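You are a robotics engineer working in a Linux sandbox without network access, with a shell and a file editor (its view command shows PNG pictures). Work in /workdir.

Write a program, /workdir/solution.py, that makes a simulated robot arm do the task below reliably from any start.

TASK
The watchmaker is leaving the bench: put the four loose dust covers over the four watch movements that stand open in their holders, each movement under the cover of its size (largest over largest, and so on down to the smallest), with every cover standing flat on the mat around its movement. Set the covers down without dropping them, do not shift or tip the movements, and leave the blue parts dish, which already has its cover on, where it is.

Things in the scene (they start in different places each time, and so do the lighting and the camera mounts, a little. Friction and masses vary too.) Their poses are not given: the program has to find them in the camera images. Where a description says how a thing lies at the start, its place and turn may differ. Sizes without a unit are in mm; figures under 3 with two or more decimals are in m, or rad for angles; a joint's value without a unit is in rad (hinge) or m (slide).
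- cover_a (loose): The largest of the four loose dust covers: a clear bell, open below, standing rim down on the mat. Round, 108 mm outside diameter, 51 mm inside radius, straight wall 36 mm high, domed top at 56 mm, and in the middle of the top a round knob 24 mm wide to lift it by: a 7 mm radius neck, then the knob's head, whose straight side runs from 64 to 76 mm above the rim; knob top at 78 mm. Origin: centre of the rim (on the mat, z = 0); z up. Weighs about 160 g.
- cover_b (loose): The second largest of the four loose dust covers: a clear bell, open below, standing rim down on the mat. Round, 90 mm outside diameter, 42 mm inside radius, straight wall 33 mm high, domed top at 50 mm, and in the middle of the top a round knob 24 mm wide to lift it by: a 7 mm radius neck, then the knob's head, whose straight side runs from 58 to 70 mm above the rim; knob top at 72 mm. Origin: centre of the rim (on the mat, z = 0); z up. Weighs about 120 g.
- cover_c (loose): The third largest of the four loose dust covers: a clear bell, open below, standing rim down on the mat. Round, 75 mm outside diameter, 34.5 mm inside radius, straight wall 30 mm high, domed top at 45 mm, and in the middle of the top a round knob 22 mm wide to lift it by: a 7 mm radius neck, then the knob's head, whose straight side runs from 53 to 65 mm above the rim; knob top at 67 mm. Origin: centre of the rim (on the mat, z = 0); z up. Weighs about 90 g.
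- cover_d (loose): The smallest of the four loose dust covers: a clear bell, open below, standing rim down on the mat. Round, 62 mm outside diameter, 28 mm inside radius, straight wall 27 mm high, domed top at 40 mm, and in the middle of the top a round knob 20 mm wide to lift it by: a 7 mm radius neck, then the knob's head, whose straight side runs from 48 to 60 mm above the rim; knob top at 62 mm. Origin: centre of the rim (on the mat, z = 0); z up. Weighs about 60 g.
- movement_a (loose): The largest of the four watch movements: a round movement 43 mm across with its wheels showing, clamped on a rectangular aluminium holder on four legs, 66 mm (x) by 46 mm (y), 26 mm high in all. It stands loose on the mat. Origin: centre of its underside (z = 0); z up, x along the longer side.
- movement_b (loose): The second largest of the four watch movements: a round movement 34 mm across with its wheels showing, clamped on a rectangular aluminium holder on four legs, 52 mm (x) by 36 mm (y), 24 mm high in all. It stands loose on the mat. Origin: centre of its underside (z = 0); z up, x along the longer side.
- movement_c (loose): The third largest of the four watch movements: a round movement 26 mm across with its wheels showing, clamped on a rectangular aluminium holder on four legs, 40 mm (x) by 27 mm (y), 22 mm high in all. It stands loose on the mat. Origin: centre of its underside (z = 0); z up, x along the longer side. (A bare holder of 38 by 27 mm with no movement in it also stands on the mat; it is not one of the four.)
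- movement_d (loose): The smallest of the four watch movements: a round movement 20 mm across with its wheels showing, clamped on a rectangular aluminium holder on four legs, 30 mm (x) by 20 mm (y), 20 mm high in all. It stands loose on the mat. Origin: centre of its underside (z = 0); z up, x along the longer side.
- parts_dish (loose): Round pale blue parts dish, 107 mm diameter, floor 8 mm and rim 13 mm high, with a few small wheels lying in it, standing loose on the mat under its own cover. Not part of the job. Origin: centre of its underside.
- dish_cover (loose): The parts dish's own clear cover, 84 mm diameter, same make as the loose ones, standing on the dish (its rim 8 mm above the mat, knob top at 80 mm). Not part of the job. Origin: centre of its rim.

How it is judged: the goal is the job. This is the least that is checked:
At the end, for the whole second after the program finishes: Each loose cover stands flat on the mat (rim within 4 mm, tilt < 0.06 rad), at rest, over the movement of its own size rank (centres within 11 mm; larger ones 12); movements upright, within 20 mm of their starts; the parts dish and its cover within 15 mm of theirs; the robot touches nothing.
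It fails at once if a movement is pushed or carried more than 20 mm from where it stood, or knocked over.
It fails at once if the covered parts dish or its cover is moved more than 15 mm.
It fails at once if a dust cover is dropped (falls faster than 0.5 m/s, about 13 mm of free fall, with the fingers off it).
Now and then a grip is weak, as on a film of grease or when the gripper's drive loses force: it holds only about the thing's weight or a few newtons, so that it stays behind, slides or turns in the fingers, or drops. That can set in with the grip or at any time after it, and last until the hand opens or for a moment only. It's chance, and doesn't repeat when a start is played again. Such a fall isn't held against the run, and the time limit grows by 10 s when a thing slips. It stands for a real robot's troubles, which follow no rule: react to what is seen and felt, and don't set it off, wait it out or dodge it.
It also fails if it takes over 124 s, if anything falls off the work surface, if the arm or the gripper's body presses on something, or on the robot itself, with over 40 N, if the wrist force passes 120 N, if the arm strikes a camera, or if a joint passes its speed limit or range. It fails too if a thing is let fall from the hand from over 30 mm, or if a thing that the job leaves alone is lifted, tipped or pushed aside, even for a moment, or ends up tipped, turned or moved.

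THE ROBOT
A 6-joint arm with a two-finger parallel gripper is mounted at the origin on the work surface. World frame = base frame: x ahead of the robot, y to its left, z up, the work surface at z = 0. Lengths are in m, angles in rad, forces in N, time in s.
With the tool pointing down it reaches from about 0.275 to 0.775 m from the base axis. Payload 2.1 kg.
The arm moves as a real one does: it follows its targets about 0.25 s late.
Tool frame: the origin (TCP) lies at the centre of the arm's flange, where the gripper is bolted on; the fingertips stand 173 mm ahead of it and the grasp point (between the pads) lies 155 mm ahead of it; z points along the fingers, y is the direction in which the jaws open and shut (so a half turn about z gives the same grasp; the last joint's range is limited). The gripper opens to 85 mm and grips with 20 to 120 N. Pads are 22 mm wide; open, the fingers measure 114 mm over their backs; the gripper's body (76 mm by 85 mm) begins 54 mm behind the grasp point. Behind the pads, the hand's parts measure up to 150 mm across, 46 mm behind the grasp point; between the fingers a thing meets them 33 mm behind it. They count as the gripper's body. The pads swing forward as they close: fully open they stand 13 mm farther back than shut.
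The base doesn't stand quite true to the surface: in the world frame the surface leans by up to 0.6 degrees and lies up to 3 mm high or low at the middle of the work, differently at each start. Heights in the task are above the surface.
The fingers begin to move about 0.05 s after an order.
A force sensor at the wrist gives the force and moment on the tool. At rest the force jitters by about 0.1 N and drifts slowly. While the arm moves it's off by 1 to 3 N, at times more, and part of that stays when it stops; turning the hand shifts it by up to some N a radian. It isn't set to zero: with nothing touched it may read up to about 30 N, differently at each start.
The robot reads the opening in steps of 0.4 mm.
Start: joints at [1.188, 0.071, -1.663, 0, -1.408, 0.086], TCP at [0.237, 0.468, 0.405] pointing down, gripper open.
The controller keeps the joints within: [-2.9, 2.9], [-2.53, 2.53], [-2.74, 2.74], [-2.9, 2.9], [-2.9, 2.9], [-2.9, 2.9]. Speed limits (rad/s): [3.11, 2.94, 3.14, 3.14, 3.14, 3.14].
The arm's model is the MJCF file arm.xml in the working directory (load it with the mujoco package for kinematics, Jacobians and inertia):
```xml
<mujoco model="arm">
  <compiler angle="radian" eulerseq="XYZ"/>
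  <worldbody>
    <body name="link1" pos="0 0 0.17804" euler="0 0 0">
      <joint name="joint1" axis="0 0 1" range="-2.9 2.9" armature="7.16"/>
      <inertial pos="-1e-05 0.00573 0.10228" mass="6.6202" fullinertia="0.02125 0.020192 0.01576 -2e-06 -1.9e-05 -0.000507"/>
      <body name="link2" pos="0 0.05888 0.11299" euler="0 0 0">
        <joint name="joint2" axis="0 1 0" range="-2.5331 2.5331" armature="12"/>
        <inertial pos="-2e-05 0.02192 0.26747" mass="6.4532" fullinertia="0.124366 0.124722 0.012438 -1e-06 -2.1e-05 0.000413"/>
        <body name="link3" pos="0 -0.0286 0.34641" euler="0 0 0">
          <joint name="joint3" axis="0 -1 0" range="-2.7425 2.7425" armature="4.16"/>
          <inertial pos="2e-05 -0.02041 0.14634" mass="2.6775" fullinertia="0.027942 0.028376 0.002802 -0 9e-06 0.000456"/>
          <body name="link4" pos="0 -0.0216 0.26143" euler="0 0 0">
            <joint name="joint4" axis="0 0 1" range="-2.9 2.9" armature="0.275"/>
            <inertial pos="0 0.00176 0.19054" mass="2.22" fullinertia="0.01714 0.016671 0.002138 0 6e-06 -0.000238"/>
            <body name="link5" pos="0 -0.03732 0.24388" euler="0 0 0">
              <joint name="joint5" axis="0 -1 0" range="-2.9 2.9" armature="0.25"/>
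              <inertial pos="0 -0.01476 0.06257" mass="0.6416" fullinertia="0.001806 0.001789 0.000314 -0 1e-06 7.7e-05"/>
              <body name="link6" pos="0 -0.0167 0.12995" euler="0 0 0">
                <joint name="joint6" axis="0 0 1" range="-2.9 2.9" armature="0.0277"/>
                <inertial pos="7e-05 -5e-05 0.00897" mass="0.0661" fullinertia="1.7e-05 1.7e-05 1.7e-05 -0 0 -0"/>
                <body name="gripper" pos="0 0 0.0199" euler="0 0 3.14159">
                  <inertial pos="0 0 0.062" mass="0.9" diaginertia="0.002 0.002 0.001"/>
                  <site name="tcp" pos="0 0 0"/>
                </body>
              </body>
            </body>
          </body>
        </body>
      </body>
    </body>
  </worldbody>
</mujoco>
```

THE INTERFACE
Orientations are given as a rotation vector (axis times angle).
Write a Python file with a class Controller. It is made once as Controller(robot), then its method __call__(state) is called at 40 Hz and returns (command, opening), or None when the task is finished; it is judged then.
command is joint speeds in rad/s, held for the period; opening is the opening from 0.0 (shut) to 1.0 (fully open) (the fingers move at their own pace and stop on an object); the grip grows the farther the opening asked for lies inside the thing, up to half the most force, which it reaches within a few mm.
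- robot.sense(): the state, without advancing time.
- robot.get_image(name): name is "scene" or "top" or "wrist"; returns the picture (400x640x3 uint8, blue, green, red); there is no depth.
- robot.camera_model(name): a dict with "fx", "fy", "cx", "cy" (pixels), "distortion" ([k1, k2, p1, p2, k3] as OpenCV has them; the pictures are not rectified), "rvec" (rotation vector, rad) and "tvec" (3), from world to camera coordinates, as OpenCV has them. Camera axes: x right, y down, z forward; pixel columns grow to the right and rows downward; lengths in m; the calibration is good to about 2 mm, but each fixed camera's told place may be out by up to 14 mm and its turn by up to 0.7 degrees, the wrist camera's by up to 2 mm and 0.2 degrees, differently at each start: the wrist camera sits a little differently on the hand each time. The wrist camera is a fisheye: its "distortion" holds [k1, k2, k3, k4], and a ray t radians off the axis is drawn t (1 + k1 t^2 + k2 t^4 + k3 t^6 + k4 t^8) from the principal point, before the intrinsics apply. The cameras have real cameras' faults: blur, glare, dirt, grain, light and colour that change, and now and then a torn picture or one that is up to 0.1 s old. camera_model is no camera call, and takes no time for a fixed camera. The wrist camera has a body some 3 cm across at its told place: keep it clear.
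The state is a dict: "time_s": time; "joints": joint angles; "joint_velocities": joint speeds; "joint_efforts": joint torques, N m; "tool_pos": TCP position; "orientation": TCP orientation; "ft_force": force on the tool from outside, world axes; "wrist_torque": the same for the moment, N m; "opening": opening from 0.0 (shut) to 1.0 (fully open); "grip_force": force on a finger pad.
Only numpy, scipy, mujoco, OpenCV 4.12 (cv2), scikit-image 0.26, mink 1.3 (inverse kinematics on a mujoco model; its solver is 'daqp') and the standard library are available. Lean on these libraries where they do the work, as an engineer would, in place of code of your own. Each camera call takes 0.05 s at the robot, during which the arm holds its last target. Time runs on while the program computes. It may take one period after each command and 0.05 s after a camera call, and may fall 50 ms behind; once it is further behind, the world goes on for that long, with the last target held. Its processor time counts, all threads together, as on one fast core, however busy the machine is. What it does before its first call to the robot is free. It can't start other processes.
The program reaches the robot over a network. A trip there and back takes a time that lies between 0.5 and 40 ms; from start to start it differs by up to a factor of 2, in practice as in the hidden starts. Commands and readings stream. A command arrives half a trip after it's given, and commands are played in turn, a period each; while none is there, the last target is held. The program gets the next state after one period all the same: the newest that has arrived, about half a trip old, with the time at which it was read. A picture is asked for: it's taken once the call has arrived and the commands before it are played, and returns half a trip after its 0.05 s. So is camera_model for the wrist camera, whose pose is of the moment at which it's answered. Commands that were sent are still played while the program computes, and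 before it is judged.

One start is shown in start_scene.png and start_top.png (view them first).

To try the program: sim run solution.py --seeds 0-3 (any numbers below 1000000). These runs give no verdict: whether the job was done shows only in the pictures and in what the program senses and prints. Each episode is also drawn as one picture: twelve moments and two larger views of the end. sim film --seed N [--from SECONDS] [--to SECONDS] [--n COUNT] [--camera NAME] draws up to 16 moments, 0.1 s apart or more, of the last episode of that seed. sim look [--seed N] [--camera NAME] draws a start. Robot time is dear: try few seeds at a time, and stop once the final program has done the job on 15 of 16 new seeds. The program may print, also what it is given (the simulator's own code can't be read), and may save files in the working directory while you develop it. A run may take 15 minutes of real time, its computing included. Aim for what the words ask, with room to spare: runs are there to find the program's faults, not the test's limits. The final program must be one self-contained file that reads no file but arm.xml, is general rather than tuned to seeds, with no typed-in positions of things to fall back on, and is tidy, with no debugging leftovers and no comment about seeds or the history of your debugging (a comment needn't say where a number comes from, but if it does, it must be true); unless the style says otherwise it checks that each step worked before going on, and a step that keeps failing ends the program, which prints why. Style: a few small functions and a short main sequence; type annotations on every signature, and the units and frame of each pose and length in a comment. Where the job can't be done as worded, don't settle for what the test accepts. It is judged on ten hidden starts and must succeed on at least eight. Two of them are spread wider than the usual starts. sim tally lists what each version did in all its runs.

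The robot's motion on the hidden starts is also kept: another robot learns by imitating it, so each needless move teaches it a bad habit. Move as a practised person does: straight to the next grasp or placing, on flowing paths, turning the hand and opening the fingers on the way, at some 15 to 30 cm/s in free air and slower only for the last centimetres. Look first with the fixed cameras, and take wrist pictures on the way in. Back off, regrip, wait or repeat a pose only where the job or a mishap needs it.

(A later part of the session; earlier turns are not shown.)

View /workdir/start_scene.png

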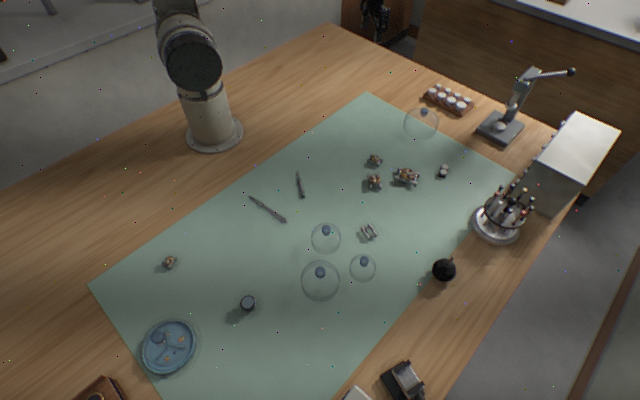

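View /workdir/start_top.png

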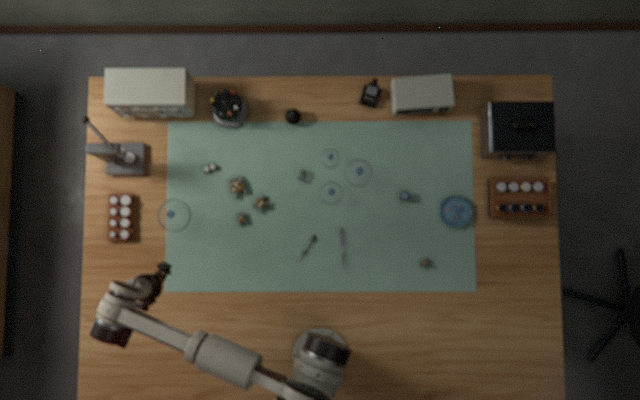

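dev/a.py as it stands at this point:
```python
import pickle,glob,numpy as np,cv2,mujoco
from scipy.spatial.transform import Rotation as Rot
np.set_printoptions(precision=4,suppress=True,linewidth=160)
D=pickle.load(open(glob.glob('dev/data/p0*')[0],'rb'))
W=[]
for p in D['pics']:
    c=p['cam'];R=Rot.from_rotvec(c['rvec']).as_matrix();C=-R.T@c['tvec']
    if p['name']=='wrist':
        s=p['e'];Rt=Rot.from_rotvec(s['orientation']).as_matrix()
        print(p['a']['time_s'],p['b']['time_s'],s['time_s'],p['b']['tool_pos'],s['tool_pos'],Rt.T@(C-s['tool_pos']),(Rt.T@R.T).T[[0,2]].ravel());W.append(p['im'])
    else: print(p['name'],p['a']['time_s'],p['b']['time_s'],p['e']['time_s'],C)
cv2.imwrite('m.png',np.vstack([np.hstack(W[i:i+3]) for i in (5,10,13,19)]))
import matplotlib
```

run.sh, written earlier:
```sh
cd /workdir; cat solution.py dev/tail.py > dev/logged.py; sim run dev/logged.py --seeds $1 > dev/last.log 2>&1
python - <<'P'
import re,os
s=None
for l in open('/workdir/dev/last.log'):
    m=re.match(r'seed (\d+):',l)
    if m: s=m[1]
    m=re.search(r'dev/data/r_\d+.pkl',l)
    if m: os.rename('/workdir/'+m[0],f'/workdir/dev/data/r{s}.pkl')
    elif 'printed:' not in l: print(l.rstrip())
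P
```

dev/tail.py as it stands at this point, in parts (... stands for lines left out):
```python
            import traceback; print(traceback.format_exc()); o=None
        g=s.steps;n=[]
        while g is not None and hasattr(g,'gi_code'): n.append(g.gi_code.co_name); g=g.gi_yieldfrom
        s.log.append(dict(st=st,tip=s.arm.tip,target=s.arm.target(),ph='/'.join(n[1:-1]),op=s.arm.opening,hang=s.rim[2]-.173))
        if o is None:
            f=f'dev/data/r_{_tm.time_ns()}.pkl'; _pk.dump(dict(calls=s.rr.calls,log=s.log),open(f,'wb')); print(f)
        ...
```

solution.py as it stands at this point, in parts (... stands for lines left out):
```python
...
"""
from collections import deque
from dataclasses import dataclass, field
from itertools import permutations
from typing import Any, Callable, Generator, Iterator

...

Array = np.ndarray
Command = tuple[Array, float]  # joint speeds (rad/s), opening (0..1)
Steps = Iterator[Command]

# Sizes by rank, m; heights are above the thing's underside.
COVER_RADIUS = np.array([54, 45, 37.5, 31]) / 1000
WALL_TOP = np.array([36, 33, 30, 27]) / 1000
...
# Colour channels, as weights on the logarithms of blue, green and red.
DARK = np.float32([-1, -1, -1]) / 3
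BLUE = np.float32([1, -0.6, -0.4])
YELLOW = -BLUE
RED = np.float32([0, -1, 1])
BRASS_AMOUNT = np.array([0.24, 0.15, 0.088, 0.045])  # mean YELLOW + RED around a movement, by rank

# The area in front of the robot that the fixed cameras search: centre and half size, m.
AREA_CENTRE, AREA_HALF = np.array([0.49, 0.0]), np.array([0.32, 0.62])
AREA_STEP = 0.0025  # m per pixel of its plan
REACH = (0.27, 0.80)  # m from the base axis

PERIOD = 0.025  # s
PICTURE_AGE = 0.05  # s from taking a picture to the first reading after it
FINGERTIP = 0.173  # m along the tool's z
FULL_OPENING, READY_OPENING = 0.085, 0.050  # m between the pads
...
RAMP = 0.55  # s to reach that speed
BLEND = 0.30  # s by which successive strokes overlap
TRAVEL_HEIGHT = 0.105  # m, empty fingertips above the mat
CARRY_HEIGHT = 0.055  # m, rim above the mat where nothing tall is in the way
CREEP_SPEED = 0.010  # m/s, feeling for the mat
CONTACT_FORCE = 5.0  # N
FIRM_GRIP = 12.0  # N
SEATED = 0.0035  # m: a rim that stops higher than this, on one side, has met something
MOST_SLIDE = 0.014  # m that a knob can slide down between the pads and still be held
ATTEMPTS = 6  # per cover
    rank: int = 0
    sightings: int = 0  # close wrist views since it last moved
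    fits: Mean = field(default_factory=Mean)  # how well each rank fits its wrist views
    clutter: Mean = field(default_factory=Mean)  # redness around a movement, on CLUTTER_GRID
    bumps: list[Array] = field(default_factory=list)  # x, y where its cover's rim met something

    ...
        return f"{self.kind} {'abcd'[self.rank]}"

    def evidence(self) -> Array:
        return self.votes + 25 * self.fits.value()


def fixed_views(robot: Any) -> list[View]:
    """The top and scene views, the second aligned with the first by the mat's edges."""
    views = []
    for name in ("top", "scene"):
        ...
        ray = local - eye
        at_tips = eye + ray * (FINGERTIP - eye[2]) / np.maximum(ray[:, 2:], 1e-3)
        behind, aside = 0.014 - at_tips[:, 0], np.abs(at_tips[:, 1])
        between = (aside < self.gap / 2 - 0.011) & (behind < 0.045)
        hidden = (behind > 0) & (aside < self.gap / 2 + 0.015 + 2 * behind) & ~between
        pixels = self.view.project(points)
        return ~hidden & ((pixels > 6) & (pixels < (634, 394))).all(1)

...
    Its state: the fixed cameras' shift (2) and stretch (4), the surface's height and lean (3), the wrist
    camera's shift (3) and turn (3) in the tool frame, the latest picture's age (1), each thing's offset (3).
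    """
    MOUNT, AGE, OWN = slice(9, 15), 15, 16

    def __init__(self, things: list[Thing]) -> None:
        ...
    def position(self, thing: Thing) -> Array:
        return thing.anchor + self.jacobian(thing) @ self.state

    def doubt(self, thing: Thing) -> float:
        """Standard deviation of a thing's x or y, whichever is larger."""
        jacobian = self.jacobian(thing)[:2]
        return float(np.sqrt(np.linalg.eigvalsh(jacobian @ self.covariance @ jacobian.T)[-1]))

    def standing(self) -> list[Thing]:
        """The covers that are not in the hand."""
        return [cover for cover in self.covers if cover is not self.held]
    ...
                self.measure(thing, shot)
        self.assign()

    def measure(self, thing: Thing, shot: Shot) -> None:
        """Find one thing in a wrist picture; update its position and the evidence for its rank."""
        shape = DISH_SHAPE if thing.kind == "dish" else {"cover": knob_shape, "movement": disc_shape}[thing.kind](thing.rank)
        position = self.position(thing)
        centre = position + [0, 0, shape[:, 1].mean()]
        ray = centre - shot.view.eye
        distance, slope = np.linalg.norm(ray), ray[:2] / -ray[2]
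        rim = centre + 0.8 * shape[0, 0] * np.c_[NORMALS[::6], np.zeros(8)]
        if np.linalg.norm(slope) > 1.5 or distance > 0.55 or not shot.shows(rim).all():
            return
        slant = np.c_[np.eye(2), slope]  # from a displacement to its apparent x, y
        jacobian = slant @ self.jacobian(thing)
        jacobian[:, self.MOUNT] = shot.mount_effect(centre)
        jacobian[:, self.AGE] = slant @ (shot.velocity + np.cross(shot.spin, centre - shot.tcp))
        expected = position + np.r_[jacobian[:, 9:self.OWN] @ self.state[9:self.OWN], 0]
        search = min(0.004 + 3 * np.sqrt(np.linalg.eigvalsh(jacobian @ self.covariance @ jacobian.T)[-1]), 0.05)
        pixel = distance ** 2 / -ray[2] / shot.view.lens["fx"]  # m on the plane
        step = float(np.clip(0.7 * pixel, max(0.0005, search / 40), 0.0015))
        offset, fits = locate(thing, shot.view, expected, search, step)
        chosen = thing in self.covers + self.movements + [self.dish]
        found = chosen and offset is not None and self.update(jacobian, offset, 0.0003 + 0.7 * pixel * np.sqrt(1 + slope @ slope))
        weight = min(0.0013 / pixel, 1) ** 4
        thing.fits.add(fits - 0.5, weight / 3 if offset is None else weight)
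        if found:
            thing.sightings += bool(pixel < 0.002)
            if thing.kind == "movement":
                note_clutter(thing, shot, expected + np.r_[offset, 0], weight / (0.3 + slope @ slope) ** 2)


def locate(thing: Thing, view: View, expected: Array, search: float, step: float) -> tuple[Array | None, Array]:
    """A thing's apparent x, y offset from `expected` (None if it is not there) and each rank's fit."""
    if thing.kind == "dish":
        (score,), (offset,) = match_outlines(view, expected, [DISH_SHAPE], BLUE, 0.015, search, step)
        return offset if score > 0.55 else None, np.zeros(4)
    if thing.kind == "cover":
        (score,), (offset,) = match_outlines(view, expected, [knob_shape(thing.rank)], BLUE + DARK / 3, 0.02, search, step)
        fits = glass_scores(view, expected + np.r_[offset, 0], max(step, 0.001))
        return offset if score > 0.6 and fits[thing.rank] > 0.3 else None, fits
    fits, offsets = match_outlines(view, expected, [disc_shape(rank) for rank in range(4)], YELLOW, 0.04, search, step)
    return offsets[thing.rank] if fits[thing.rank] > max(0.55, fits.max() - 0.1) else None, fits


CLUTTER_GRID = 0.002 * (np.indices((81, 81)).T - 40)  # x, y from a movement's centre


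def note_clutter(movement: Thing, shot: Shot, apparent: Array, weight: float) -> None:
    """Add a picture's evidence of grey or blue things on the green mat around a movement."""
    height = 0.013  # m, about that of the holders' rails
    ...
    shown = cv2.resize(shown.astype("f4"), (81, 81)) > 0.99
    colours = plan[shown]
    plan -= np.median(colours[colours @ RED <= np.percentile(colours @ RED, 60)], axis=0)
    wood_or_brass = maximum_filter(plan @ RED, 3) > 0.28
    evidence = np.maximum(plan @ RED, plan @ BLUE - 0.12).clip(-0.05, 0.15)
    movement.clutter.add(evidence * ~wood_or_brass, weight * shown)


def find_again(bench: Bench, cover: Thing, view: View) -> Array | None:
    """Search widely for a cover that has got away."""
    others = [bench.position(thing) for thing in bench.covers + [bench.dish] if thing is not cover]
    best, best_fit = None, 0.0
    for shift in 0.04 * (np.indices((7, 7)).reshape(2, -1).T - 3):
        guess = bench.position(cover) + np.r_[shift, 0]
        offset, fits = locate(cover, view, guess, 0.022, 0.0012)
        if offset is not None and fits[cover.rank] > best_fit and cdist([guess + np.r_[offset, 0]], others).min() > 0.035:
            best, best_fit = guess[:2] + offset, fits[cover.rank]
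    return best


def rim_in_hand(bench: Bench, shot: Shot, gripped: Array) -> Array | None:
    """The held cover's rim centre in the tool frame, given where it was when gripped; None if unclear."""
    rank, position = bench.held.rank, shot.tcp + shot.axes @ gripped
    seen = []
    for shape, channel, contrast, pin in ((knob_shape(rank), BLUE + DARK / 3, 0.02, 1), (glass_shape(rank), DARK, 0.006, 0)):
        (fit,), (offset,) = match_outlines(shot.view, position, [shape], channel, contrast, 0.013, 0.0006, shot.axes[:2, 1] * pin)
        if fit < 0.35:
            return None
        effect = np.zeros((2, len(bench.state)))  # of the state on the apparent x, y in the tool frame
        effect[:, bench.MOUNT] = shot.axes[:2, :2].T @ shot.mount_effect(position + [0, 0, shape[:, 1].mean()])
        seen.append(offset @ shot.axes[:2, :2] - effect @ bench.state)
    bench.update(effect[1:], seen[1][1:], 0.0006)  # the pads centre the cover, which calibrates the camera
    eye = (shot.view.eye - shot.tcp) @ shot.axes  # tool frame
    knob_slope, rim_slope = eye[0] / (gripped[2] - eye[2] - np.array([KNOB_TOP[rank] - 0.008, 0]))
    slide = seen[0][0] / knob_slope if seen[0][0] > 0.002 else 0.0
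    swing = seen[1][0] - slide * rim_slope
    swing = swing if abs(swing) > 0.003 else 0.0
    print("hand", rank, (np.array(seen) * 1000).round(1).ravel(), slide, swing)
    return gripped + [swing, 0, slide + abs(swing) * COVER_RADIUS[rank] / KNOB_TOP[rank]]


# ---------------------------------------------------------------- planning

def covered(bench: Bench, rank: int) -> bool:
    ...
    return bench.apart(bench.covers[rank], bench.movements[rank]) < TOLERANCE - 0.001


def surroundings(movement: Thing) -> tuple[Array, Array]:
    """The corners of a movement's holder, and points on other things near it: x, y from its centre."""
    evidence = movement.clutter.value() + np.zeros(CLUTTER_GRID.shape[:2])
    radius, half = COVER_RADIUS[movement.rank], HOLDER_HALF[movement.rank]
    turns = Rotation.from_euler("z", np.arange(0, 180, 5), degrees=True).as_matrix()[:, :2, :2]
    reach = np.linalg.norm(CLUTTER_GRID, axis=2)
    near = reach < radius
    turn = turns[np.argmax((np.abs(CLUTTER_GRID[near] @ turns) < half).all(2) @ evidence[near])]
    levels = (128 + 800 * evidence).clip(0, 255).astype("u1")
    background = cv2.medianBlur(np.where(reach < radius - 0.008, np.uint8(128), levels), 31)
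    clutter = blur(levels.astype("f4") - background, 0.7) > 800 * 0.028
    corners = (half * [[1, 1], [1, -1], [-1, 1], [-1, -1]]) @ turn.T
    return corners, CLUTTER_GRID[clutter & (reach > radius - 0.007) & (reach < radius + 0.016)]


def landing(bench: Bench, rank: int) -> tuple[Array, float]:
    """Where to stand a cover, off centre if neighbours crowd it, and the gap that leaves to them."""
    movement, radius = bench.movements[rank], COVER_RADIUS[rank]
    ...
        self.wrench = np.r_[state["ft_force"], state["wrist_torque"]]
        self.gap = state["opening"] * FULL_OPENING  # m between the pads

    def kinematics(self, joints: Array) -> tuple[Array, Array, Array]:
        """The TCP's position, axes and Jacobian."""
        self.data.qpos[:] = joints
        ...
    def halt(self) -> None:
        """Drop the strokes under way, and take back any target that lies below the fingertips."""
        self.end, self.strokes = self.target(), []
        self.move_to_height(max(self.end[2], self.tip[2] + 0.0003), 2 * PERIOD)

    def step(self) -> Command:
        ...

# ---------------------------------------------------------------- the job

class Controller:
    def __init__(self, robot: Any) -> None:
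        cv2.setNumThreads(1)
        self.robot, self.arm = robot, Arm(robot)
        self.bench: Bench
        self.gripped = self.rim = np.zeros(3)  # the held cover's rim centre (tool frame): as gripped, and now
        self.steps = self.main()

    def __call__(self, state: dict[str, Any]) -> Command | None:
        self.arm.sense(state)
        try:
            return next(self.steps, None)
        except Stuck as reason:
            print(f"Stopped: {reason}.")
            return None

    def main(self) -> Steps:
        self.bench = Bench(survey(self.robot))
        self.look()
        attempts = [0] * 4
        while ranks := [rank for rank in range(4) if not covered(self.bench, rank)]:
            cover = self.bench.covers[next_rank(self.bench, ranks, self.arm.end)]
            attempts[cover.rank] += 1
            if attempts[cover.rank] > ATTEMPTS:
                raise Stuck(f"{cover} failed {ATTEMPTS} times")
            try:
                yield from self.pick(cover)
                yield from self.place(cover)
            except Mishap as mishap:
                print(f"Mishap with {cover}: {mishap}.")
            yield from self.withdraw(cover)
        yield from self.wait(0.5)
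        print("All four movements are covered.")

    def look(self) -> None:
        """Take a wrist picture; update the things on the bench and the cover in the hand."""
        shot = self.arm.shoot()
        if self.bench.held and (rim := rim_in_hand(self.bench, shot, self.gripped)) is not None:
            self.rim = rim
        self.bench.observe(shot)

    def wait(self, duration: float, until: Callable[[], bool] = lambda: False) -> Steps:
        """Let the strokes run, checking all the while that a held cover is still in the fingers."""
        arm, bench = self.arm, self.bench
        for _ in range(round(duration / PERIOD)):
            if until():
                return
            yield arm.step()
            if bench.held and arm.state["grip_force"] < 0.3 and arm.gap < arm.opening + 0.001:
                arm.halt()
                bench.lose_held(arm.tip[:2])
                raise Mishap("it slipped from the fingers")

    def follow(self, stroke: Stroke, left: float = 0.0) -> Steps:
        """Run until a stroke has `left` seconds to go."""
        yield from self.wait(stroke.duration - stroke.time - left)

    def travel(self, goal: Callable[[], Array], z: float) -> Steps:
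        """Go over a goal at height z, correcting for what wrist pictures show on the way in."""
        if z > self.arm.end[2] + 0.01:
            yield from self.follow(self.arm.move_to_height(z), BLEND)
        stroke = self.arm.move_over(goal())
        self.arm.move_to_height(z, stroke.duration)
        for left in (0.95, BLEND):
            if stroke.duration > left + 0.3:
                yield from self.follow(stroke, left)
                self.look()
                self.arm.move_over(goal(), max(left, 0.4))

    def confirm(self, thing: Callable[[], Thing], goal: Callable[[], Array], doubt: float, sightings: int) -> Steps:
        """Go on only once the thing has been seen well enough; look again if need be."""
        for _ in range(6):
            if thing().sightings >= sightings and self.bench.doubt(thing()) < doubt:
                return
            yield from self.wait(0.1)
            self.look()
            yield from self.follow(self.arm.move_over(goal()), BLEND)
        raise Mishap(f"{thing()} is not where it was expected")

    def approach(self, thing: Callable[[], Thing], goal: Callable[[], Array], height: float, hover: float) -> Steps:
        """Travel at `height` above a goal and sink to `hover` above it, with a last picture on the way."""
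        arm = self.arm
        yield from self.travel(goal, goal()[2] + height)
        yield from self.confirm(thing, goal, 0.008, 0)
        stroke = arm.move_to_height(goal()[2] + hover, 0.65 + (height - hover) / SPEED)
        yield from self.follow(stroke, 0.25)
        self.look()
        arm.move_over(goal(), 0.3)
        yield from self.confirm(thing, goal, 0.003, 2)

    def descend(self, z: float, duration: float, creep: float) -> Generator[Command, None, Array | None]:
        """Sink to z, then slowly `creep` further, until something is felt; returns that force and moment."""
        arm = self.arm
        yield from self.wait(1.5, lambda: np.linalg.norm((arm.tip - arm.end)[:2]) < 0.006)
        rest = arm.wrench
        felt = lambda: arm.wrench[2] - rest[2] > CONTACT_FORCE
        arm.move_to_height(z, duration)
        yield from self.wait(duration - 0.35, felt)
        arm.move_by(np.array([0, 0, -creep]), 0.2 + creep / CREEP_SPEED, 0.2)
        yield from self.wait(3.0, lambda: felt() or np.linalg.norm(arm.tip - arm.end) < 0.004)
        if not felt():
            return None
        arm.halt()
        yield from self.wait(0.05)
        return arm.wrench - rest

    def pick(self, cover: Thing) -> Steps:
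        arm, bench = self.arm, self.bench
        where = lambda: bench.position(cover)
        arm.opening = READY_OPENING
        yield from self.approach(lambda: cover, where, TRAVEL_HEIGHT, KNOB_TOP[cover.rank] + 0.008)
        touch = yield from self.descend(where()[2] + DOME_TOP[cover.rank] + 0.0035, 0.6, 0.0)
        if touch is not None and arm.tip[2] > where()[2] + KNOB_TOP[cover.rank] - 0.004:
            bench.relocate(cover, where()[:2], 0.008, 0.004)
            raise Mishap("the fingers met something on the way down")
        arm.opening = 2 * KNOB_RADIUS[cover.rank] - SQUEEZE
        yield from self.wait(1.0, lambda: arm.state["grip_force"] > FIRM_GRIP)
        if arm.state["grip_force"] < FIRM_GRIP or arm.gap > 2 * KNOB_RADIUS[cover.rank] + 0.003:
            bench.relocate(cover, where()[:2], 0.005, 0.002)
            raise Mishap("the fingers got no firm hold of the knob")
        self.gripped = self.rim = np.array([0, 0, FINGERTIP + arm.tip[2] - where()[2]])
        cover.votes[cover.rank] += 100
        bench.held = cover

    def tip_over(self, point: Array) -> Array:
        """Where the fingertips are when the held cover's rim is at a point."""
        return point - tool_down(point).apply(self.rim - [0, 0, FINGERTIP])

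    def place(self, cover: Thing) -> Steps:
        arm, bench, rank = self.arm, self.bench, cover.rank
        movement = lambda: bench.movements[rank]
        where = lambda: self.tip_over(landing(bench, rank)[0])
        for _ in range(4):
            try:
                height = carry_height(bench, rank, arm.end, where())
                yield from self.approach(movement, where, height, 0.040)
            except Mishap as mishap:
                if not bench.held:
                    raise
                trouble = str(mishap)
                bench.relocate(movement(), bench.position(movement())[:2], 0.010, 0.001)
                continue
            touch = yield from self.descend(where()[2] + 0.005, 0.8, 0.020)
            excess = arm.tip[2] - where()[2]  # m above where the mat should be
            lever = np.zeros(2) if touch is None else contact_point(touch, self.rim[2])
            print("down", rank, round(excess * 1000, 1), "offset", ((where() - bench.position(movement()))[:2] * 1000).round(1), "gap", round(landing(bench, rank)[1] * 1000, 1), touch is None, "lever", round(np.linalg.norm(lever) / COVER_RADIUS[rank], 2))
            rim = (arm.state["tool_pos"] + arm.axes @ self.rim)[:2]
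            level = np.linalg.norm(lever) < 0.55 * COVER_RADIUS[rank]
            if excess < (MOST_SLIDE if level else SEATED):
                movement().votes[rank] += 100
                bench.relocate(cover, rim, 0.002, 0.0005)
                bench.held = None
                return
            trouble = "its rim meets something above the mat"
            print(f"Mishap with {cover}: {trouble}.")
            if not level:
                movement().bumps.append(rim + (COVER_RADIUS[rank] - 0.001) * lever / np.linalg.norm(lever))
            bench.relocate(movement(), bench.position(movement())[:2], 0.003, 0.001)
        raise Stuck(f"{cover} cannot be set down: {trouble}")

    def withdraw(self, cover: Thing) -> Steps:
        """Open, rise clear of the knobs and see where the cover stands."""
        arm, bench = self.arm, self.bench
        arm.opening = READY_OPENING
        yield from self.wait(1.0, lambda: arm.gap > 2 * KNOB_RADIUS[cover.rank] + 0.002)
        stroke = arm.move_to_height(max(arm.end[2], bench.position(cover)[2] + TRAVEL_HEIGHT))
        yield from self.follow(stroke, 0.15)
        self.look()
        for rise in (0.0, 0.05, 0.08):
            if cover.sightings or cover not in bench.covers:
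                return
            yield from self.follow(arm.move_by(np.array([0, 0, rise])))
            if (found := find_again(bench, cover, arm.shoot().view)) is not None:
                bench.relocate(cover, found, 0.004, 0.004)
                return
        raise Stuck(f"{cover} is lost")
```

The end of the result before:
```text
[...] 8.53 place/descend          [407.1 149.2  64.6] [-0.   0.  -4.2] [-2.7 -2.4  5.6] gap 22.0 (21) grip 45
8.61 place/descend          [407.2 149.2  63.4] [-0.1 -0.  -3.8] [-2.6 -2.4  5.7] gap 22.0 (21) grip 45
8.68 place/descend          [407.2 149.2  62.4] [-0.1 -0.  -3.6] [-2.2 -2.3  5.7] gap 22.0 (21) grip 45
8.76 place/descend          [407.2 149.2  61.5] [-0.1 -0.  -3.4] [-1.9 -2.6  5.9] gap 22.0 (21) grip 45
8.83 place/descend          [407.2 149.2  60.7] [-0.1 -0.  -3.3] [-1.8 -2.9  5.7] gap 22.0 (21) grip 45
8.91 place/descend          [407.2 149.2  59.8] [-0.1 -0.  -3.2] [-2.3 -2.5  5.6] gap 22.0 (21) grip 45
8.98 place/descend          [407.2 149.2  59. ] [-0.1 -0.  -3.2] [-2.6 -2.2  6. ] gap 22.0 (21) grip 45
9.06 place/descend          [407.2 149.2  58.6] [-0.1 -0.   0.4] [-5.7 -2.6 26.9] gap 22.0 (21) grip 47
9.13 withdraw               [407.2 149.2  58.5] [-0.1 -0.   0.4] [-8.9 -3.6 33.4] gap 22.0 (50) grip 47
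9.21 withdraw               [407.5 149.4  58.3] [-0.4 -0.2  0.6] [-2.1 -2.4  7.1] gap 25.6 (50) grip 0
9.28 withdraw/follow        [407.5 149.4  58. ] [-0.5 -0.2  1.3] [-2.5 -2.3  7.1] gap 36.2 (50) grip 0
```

```bash
cd /workdir; python - <<'E'
s=open('solution.py').read()
def rep(a,b):
    global s
    assert a in s,a
    s=s.replace(a,b)
def between(a,b,new):
    global s
    i=s.index(a);j=s.index(b,i) if b else len(s);s=s[:i]+new+s[j:]
rep('''        between = (aside < self.gap / 2 - 0.011) & (behind < 0.045)
        hidden = (behind > 0) & (aside < self.gap / 2 + 0.015 + 2 * behind) & ~between
''','''        hidden = (behind > 0) & (aside < np.where(behind < 0.028, self.gap / 2 + 0.018, 0.06 + 2 * behind))
        hidden &= (aside > self.gap / 2 - 0.011) | (behind > 0.045)  # open fingers leave a view between them
''')
rep('''    wood_or_brass = maximum_filter(plan @ RED, 3) > 0.28
''','''    wood = maximum_filter((plan @ RED > 0.25) & (CLUTTER_REACH > DISC_RADIUS[movement.rank] + 0.009), 7)
''')
rep("evidence * ~wood_or_brass","evidence * ~wood")
rep('''CLUTTER_GRID = 0.002 * (np.indices((81, 81)).T - 40)  # x, y from a movement's centre


''','')
rep('''REACH = (0.27, 0.80)  # m from the base axis
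''','''REACH = (0.27, 0.80)  # m from the base axis
CLUTTER_GRID = 0.002 * (np.indices((81, 81)).T - 40)  # x, y from a movement's centre, m
CLUTTER_REACH = np.linalg.norm(CLUTTER_GRID, axis=2)
''')
rep("redness around a movement","evidence of other things around a movement")
between("def surroundings(","def landing(",'''def surroundings(movement: Thing) -> tuple[Array, Array]:
    """The corners of a movement's holder, and points on other things near it: x, y from its centre."""
    evidence = movement.clutter.value() + np.zeros_like(CLUTTER_REACH)
    half, beyond_rim = HOLDER_HALF[movement.rank], CLUTTER_REACH - COVER_RADIUS[movement.rank]
    own = beyond_rim < -0.007
    turns = Rotation.from_euler("z", np.arange(0, 180, 5), degrees=True).as_matrix()[:, :2, :2]
    turn = turns[np.argmax((np.abs(CLUTTER_GRID[own] @ turns) < half).all(2) @ evidence[own])]
    corners = (half * [[1, 1], [1, -1], [-1, 1], [-1, -1]]) @ turn.T
    scale = 800  # grey levels per unit of evidence
    levels = (128 + scale * evidence * ~own).clip(0, 255).astype("u1")
    clutter = blur(levels.astype("f4") - cv2.medianBlur(levels, 31), 0.7) > scale * 0.028
    return corners, CLUTTER_GRID[clutter & ~own & (beyond_rim < 0.016)]


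''')
between("    def measure(","def locate(",'''    def measure(self, thing: Thing, shot: Shot) -> None:
        """Find one thing in a wrist picture; update its position and the evidence for its rank."""
        shape, position = landmark(thing), self.position(thing)
        centre = position + [0, 0, shape[:, 1].mean()]
        ray = centre - shot.view.eye
        distance, slope = np.linalg.norm(ray), ray[:2] / -ray[2]
        edge = centre + 0.8 * shape[0, 0] * np.c_[NORMALS[::6], np.zeros(8)]
        if np.linalg.norm(slope) > 1.5 or distance > 0.55 or not shot.shows(edge).all():
            return
        slant = np.c_[np.eye(2), slope]  # from a displacement to its apparent x, y
        jacobian = slant @ self.jacobian(thing)
        jacobian[:, self.MOUNT] = shot.mount_effect(centre)
        jacobian[:, self.AGE] = slant @ (shot.velocity + np.cross(shot.spin, centre - shot.tcp))
        expected = position + np.r_[jacobian[:, self.CAMERA] @ self.state[self.CAMERA], 0]
        search = min(0.004 + 3 * self.spread(jacobian), 0.05)
        pixel = distance ** 2 / -ray[2] / shot.view.lens["fx"]  # m on the plane
        step = float(np.clip(0.7 * pixel, max(0.0005, search / 40), 0.0015))
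        offset, fits = locate(thing, shot.view, expected, search, step)
        weight = min(0.0013 / pixel, 1) ** 4
        thing.fits.add(fits - 0.5, weight / 3 if offset is None else weight)
        if offset is None or thing not in self.covers + self.movements + [self.dish]:
            return
        if self.update(jacobian, offset, 0.0003 + 0.7 * pixel * np.sqrt(1 + slope @ slope)):
            thing.sightings += bool(pixel < 0.002)
            if thing.kind == "movement":
                note_clutter(thing, shot, expected + np.r_[offset, 0], weight / (0.3 + slope @ slope) ** 2)


def landmark(thing: Thing) -> Array:
    """The shape by which a thing is located."""
    if thing.kind == "dish":
        return DISH_SHAPE
    return knob_shape(thing.rank) if thing.kind == "cover" else disc_shape(thing.rank)


''')
between("def locate(","def note_clutter(",'''def locate(thing: Thing, view: View, expected: Array, search: float, step: float) -> tuple[Array | None, Array]:
    """A thing's apparent x, y offset from `expected` (None if it is not there) and each rank's fit."""
    if thing.kind == "movement":
        discs = [disc_shape(rank) for rank in range(4)]
        fits, offsets = match_outlines(view, expected, discs, YELLOW, 0.04, search, step)
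        return offsets[thing.rank] if fits[thing.rank] > max(0.55, fits.max() - 0.1) else None, fits
    (score,), (offset,) = match_outlines(view, expected, [landmark(thing)], DARK_BLUE, 0.02, search, step)
    if thing.kind == "dish":
        return offset if score > 0.6 else None, np.zeros(4)
    fits = glass_scores(view, expected + np.r_[offset, 0], max(step, 0.001))
    return offset if score > 0.6 and fits[thing.rank] > 0.3 else None, fits


''')
rep("YELLOW = -BLUE\n","DARK_BLUE = BLUE + DARK / 3\nYELLOW = -BLUE\n")
rep("MOUNT, AGE, OWN = slice(9, 15), 15, 16","MOUNT, AGE, CAMERA, OWN = slice(9, 15), 15, slice(9, 16), 16")
between("    def doubt(","    def standing(",'''    def spread(self, jacobian: Array) -> float:
        """The largest standard deviation of the quantities that depend on the state as given."""
        return float(np.sqrt(np.linalg.eigvalsh(jacobian @ self.covariance @ jacobian.T)[-1]))

''')
between("def find_again(","# ------",'''def find_again(bench: Bench, cover: Thing, view: View) -> Array | None:
    """Search widely for a cover that has got away; returns its x, y."""
    others = [bench.position(thing)[:2] for thing in bench.covers + [bench.dish] if thing is not cover]
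    best, best_fit = None, 0.0
    for shift in 0.04 * (np.indices((7, 7)).reshape(2, -1).T - 3):
        guess = bench.position(cover) + np.r_[shift, 0]
        offset, fits = locate(cover, view, guess, 0.022, 0.0012)
        if offset is not None and fits[cover.rank] > best_fit and cdist([guess[:2] + offset], others).min() > 0.035:
            best, best_fit = guess[:2] + offset, fits[cover.rank]
    return best


def slip_in_hand(bench: Bench, shot: Shot, hang: float) -> Array | None:
    """How far the held cover's rim has moved (tool frame) from `hang` below the fingertips; None if unclear."""
    rank, position = bench.held.rank, shot.tcp + (FINGERTIP + hang) * shot.axes[:, 2]
    parts = ((knob_shape(rank), DARK_BLUE, 0.02, shot.axes[:2, 1]), (glass_shape(rank), DARK, 0.006, np.zeros(2)))
    seen, effect = [], np.zeros((2, len(bench.state)))  # apparent x, y (tool frame), and the state's effect on them
    for shape, channel, contrast, pinned in parts:
        (fit,), (offset,) = match_outlines(shot.view, position, [shape], channel, contrast, 0.013, 0.0006, pinned)
        if fit < 0.35:
            return None
        effect[:, bench.MOUNT] = shot.axes[:2, :2].T @ shot.mount_effect(position + [0, 0, shape[:, 1].mean()])
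        seen.append(offset @ shot.axes[:2, :2] - effect @ bench.state)
    knob, glass = seen
    bench.update(effect[1:], glass[1:], 0.0006)  # the pads centre the cover, which calibrates the camera
    eye = (shot.view.eye - shot.tcp) @ shot.axes  # tool frame
    knob_slope, rim_slope = eye[0] / (FINGERTIP + hang - eye[2] - np.array([KNOB_TOP[rank] - 0.008, 0]))
    slide = knob[0] / knob_slope if knob[0] > 0.002 else 0.0
    swing = glass[0] - slide * rim_slope
    swing = swing if abs(swing) > 0.0035 else 0.0
    return np.array([swing, 0, slide + abs(swing) * COVER_RADIUS[rank] / KNOB_TOP[rank]])


''')
rep("self.tip[2] + 0.0003)","self.tip[2] + 0.0008)")
rep("SEATED = 0.0035 ","SEATED = 0.005 ")
rep("from itertools","from functools import partial\nfrom itertools")
between("class Controller:",None,'''class Controller:
    def __init__(self, robot: Any) -> None:
        cv2.setNumThreads(1)
        self.robot, self.arm = robot, Arm(robot)
        self.bench: Bench
        self.grip_height = 0.0  # z of the fingertips when they closed on the held cover
        self.slip = np.zeros(3)  # of its rim since then, tool frame
        self.steps = self.main()

    def __call__(self, state: dict[str, Any]) -> Command | None:
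        self.arm.sense(state)
        try:
            return next(self.steps, None)
        except Stuck as reason:
            print(f"Stopped: {reason}.")
            return None

    def main(self) -> Steps:
        self.bench = Bench(survey(self.robot))
        self.look()
        attempts = [0] * 4
        while ranks := [rank for rank in range(4) if not covered(self.bench, rank)]:
            cover = self.bench.covers[next_rank(self.bench, ranks, self.arm.end)]
            attempts[cover.rank] += 1
            if attempts[cover.rank] > ATTEMPTS:
                raise Stuck(f"{cover} failed {ATTEMPTS} times")
            try:
                yield from self.pick(cover)
                yield from self.place(cover)
            except Mishap as mishap:
                print(f"Mishap with {cover}: {mishap}.")
            yield from self.withdraw(cover)
        yield from self.wait(0.5)
        print("All four movements are covered.")

    def pick(self, cover: Thing) -> Steps:
        """Take a cover by its knob, with the fingertips just above the dome."""
        arm, bench = self.arm, self.bench
        arm.opening = READY_OPENING
        yield from self.approach(cover, partial(bench.position, cover), TRAVEL_HEIGHT, KNOB_TOP[cover.rank] + 0.008)
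        base, knob = bench.position(cover), 2 * KNOB_RADIUS[cover.rank]
        touch = yield from self.descend(base[2] + DOME_TOP[cover.rank] + 0.0035, 0.6, 0.0)
        if touch is not None and arm.tip[2] > base[2] + KNOB_TOP[cover.rank] - 0.004:
            bench.relocate(cover, base[:2], 0.008, 0.004)
            raise Mishap("the fingers met something on the way down")
        arm.opening = knob - SQUEEZE
        yield from self.wait(1.0, arm.grips)
        if not arm.grips() or arm.gap > knob + 0.003:
            bench.relocate(cover, base[:2], 0.005, 0.002)
            raise Mishap("the fingers got no firm hold of the knob")
        bench.held, self.grip_height, self.slip = cover, arm.tip[2], np.zeros(3)
        cover.settle_rank()

    def place(self, cover: Thing) -> Steps:
        """Carry the held cover to its movement and stand it on the mat around it."""
        bench, stops = self.bench, []
        for _ in range(4):
            movement = bench.movements[cover.rank]
            try:
                height = carry_height(bench, cover.rank, self.arm.end, self.set_down_point())
                yield from self.approach(movement, self.set_down_point, height, HOVER_HEIGHT)
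                yield from self.seat(cover, movement, stops)
                return
            except Mishap as mishap:
                if not bench.held:
                    raise
                print(f"Mishap with {cover}: {mishap}.")
                bench.relocate(movement, bench.position(movement)[:2], 0.006, 0.001)
        raise Stuck(f"{cover} cannot be set down")

    def seat(self, cover: Thing, movement: Thing, stops: list[float]) -> Steps:
        """Lower the cover until it stands; `stops` collects the fingertips' z wherever the rim was held up."""
        arm, bench, radius = self.arm, self.bench, COVER_RADIUS[cover.rank]
        floor = self.set_down_point()[2]
        touch = yield from self.descend(floor + 0.005, 0.8, 0.020)
        excess, rim = arm.tip[2] - floor, (arm.tip + arm.axes @ self.slip)[:2]
        lever = np.zeros(2) if touch is None else contact_point(touch, FINGERTIP + self.hang())
        one_sided = np.linalg.norm(lever) > 0.55 * radius
        as_before = excess < 0.009 and any(abs(arm.tip[2] - z) < 0.001 for z in stops)  # so it is the mat
        print("down", cover.rank, round(excess * 1000, 1), "offset", ((rim - bench.position(movement)[:2]) * 1000).round(1), "gap", round(landing(bench, cover.rank)[1] * 1000, 1), "lever", round(np.linalg.norm(lever) / radius, 2), "slip", (self.slip * 1000).round(1))
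        if excess > (SEATED if one_sided and not as_before else MOST_SLIDE):
            stops.append(arm.tip[2])
            if one_sided:
                movement.bumps.append(rim + (radius - 0.001) * lever / np.linalg.norm(lever))
            raise Mishap("its rim met something above the mat")
        if touch is not None and not self.slip.any():
            bench.update((bench.jacobian(movement) - bench.jacobian(cover))[2:], np.array([excess]), 0.001)
        bench.relocate(cover, rim, 0.003, 0.0005)
        bench.held = None
        movement.settle_rank()
        if touch is not None:
            yield from self.wait(0.1)  # the arm takes its weight off the cover

    def withdraw(self, cover: Thing) -> Steps:
        """Open, rise clear of the knobs and see where the cover stands."""
        arm, bench = self.arm, self.bench
        arm.opening = READY_OPENING
        yield from self.wait(1.0, lambda: arm.gap > 2 * KNOB_RADIUS[cover.rank] + 0.002)
        yield from self.follow(arm.move_to_height(max(arm.end[2], bench.position(cover)[2] + TRAVEL_HEIGHT)), 0.15)
        self.look()
        for rise in (0.0, 0.05, 0.08):
            if cover.sightings or cover not in bench.covers:
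                return
            yield from self.follow(arm.move_by(np.array([0, 0, rise])))
            if (found := find_again(bench, cover, arm.shoot().view)) is not None:
                bench.relocate(cover, found, 0.004, 0.004)
                return
        raise Stuck(f"{cover} is lost")

    def hang(self) -> float:
        """From the fingertips down to the held cover's rim, as it was gripped."""
        return self.grip_height - self.bench.position(self.bench.held)[2]

    def set_down_point(self) -> Array:
        """Where the fingertips will be when the held cover stands in its place."""
        point = landing(self.bench, self.bench.held.rank)[0]
        return point - tool_down(point).apply(self.slip + [0, 0, self.hang()])

    def approach(self, thing: Thing, goal: Goal, height: float, hover: float) -> Steps:
        """Travel at `height` above a goal and sink to `hover` above it, taking pictures on the way in."""
        arm, z = self.arm, goal()[2] + height
        if z > arm.end[2] + 0.01:
            yield from self.follow(arm.move_to_height(z), BLEND)
        stroke = arm.move_over(goal())
        arm.move_to_height(z, stroke.duration)
        for left in (0.95, BLEND):
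            if stroke.duration > left + 0.3:
                yield from self.follow(stroke, left)
                self.correct(goal, left)
        yield from self.confirm(thing, goal, 0.008, 0)
        yield from self.follow(arm.move_to_height(goal()[2] + hover, 0.65 + (height - hover) / SPEED), 0.25)
        self.correct(goal, BLEND)
        yield from self.confirm(thing, goal, 0.003, 1)

    def confirm(self, thing: Thing, goal: Goal, doubt: float, sightings: int) -> Steps:
        """Go on only once a thing's x, y are known within `doubt`; look again if need be."""
        for _ in range(6):
            if thing.sightings >= sightings and self.bench.spread(self.bench.jacobian(thing)[:2]) < doubt:
                return
            yield from self.wait(0.2)
            self.correct(goal, BLEND)
        raise Mishap(f"{thing} is not where it was expected")

    def correct(self, goal: Goal, duration: float) -> None:
        """Take a picture and bend the path towards the goal as it now appears."""
        self.look()
        point = goal()
        error = np.linalg.norm((point - self.arm.end)[:2])
        if error > 0.06:
            raise Mishap("a closer look changed the order of the sizes")
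        self.arm.move_over(point, max(duration, 0.3 + error / 0.1))

    def descend(self, z: float, duration: float, creep: float) -> Generator[Command, None, Array | None]:
        """Sink to z, then slowly `creep` further, until something is felt; returns that force and moment."""
        arm = self.arm
        yield from self.wait(1.5, lambda: np.linalg.norm((arm.tip - arm.end)[:2]) < 0.006)
        rest = arm.wrench

        def felt() -> bool:
            return arm.wrench[2] - rest[2] > CONTACT_FORCE

        arm.move_to_height(z, duration)
        yield from self.wait(duration - 0.35, felt)
        arm.move_by(np.array([0, 0, -creep]), 0.2 + creep / CREEP_SPEED, 0.2)
        yield from self.wait(3.0, lambda: felt() or np.linalg.norm(arm.tip - arm.end) < 0.004)
        if not felt():
            return None
        arm.halt()
        yield from self.wait(0.05)
        return arm.wrench - rest

    def look(self) -> None:
        """Take a wrist picture; update the things on the bench and the cover in the hand."""
        shot = self.arm.shoot()
        if self.bench.held and (slip := slip_in_hand(self.bench, shot, self.hang())) is not None:
            self.slip = slip
        self.bench.observe(shot)

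    def follow(self, stroke: Stroke, left: float = 0.0) -> Steps:
        """Run until a stroke has `left` seconds to go."""
        yield from self.wait(stroke.duration - stroke.time - left)

    def wait(self, duration: float, until: Callable[[], bool] | None = None) -> Steps:
        """Let the strokes run, checking all the while that a held cover is still in the fingers."""
        arm = self.arm
        for _ in range(round(duration / PERIOD)):
            if until and until():
                return
            yield arm.step()
            if self.bench.held and arm.state["grip_force"] < 0.3 and arm.gap < arm.opening + 0.001:
                arm.halt()
                self.bench.lose_held(arm.tip[:2])
                raise Mishap("it slipped from the fingers")
''')
rep("Steps = Iterator[Command]\n","Steps = Iterator[Command]\nGoal = Callable[[], Array]  # gives the latest estimate of a point\n")
rep("CREEP_SPEED =","CREEP_SPEED =")
rep("CARRY_HEIGHT = 0.055","HOVER_HEIGHT = 0.040  # m, rim above the mat at the last picture\nCARRY_HEIGHT = 0.055")
rep('''        return self.votes + 25 * self.fits.value()
''','''        return self.votes + 25 * self.fits.value()

    def settle_rank(self) -> None:
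        self.votes[self.rank] += 100
''')
rep('''    def kinematics(''','''    def grips(self) -> bool:
        return self.state["grip_force"] > FIRM_GRIP

    def kinematics(''')
open('solution.py','w').write(s)
t=open('dev/tail.py').read().replace("hang=s.rim[2]-.173","hang=0");open('dev/tail.py','w').write(t)
E
bash dev/run.sh 100-107
```

```text
seed 100: ran (26.77 s, 0.28 s of it while the program computed)
  peaks (forces smoothed over 0.04 s; joint_speed as a share of its limit): {'wrist_N': 28.14, 'joint_speed': 0.23}
    down 3 6.1 offset [0.1 0. ] gap 86.4 lever 0.3 slip [0. 0. 0.]
    Mishap with cover c: movement c is not where it was expected.
    Mishap with cover c: movement c is not where it was expected.
    Mishap with cover c: movement c is not where it was expected.
    Mishap with cover c: movement c is not where it was expected.
    Stopped: cover c cannot be set down.
seed 101: ran (34.31 s, 0.12 s of it while the program computed)
  peaks (forces smoothed over 0.04 s; joint_speed as a share of its limit): {'wrist_N': 27.11, 'joint_speed': 0.25}
    down 1 0.7 offset [0.5 0. ] gap 92.6 lever 0.35 slip [0. 0. 0.]
    down 0 0.6 offset [ 3.5 -8.2] gap 2.6 lever 0.29 slip [0. 0. 0.]
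    down 2 -1.0 offset [ 0.4 -0.3] gap 27.2 lever 0.05 slip [0. 0. 0.]
    down 3 -1.1 offset [0.4 0.5] gap 130.3 lever 0.31 slip [0. 0. 0.]
    All four movements are covered.
seed 102: ran (36.01 s, 0.16 s of it while the program computed)
  peaks (forces smoothed over 0.04 s; joint_speed as a share of its limit): {'wrist_N': 19.65, 'joint_speed': 0.3}
    down 1 0.5 offset [0.2 0. ] gap 9.6 lever 0.14 slip [0. 0. 0.]
    down 3 0.7 offset [0.1 0.1] gap 169.9 lever 0.32 slip [0. 0. 0.]
    down 0 0.9 offset [ 8.1 -0.2] gap 4.0 lever 0.13 slip [0. 0. 0.]
    down 2 0.4 offset [ 0.1 -0.1] gap 53.9 lever 0.26 slip [0. 0. 0.]
    All four movements are covered.
seed 103: ran (39.59 s, 0.23 s of it while the program computed)
  peaks (forces smoothed over 0.04 s; joint_speed as a share of its limit): {'wrist_N': 20.26, 'joint_speed': 0.27}
    Mishap with cover d: it slipped from the fingers.
    down 3 1.5 offset [ 0.2 -0.2] gap 47.9 lever 0.18 slip [0. 0. 0.]
    down 2 -0.4 offset [0.2 0.1] gap 79.3 lever 0.43 slip [0. 0. 0.]
    down 1 1.3 offset [ 0.2 -0.1] gap 73.9 lever 0.53 slip [0. 0. 0.]
    down 0 0.9 offset [ 8.2 -2.8] gap 3.5 lever 0.69 slip [0. 0. 0.]
    All four movements are covered.
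seed 104: ran (35.73 s, 0.21 s of it while the program computed)
  peaks (forces smoothed over 0.04 s; joint_speed as a share of its limit): {'wrist_N': 26.82, 'joint_speed': 0.26}
    down 1 -2.3 offset [0.3 0.4] gap 102.7 lever 0.1 slip [0. 0. 0.]
    down 2 0.4 offset [0.3 0.2] gap 63.8 lever 0.28 slip [0. 0. 0.]
    down 0 -0.7 offset [0.4 8.2] gap 1.0 lever 0.33 slip [0. 0. 0.]
    down 3 0.7 offset [ 0.4 -0.3] gap 166.9 lever 0.34 slip [0. 0. 0.]
    All four movements are covered.
seed 105: ran (39.73 s, 0.2 s of it while the program computed)
  peaks (forces smoothed over 0.04 s; joint_speed as a share of its limit): {'wrist_N': 23.25, 'joint_speed': 0.25}
    down 2 0.5 offset [0.5 0.1] gap 27.8 lever 0.18 slip [0. 0. 0.]
    down 1 3.7 offset [0.4 0. ] gap 120.3 lever 0.23 slip [0.  0.  4.1]
    down 0 -1.1 offset [0.5 0.3] gap 23.9 lever 0.42 slip [0. 0. 0.]
    down 3 -1.6 offset [0.4 0.2] gap 67.9 lever 0.45 slip [0. 0. 0.]
    All four movements are covered.
seed 106: ran (39.68 s, 0.23 s of it while the program computed)
  peaks (forces smoothed over 0.04 s; joint_speed as a share of its limit): {'wrist_N': 24.67, 'joint_speed': 0.28}
    down 1 -1.7 offset [0.4 0.2] gap 11.0 lever 0.13 slip [0. 0. 0.]
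    down 3 -0.0 offset [0.5 0. ] gap 13.0 lever 0.48 slip [0. 0. 0.]
    Mishap with cover c: it slipped from the fingers.
    Mishap with cover c: it slipped from the fingers.
    down 2 0.2 offset [ 0.5 -0. ] gap 61.5 lever 0.07 slip [0. 0. 0.]
    down 0 -0.2 offset [0.5 0.1] gap 40.3 lever 0.14 slip [0. 0. 0.]
    All four movements are covered.
seed 107: ran (38.16 s, 0.26 s of it while the program computed)
  peaks (forces smoothed over 0.04 s; joint_speed as a share of its limit): {'wrist_N': 22.6, 'joint_speed': 0.2}
    down 3 3.0 offset [ 0.4 -0.2] gap 50.0 lever 0.21 slip [0. 0. 0.]
    down 1 -3.8 offset [ 1.2 -1.9] gap 6.0 lever 0.12 slip [0. 0. 0.]
    down 2 0.0 offset [0.4 5.3] gap 6.3 lever 0.31 slip [0. 0. 0.]
    down 0 0.3 offset [0.3 0.3] gap 60.3 lever 0.29 slip [0. 0. 0.]
    All four movements are covered.
seed 100 drawn, picture: /workdir/pics/film_46_100.png
seed 101 drawn, picture: /workdir/pics/film_46_101.png
seed 102 drawn, picture: /workdir/pics/film_46_102.png
seed 103 drawn, picture: /workdir/pics/film_46_103.png
seed 104 drawn, picture: /workdir/pics/film_46_104.png
seed 105 drawn, picture: /workdir/pics/film_46_105.png
seed 106 drawn, picture: /workdir/pics/film_46_106.png
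seed 107 drawn, picture: /workdir/pics/film_46_107.png
8 run
```

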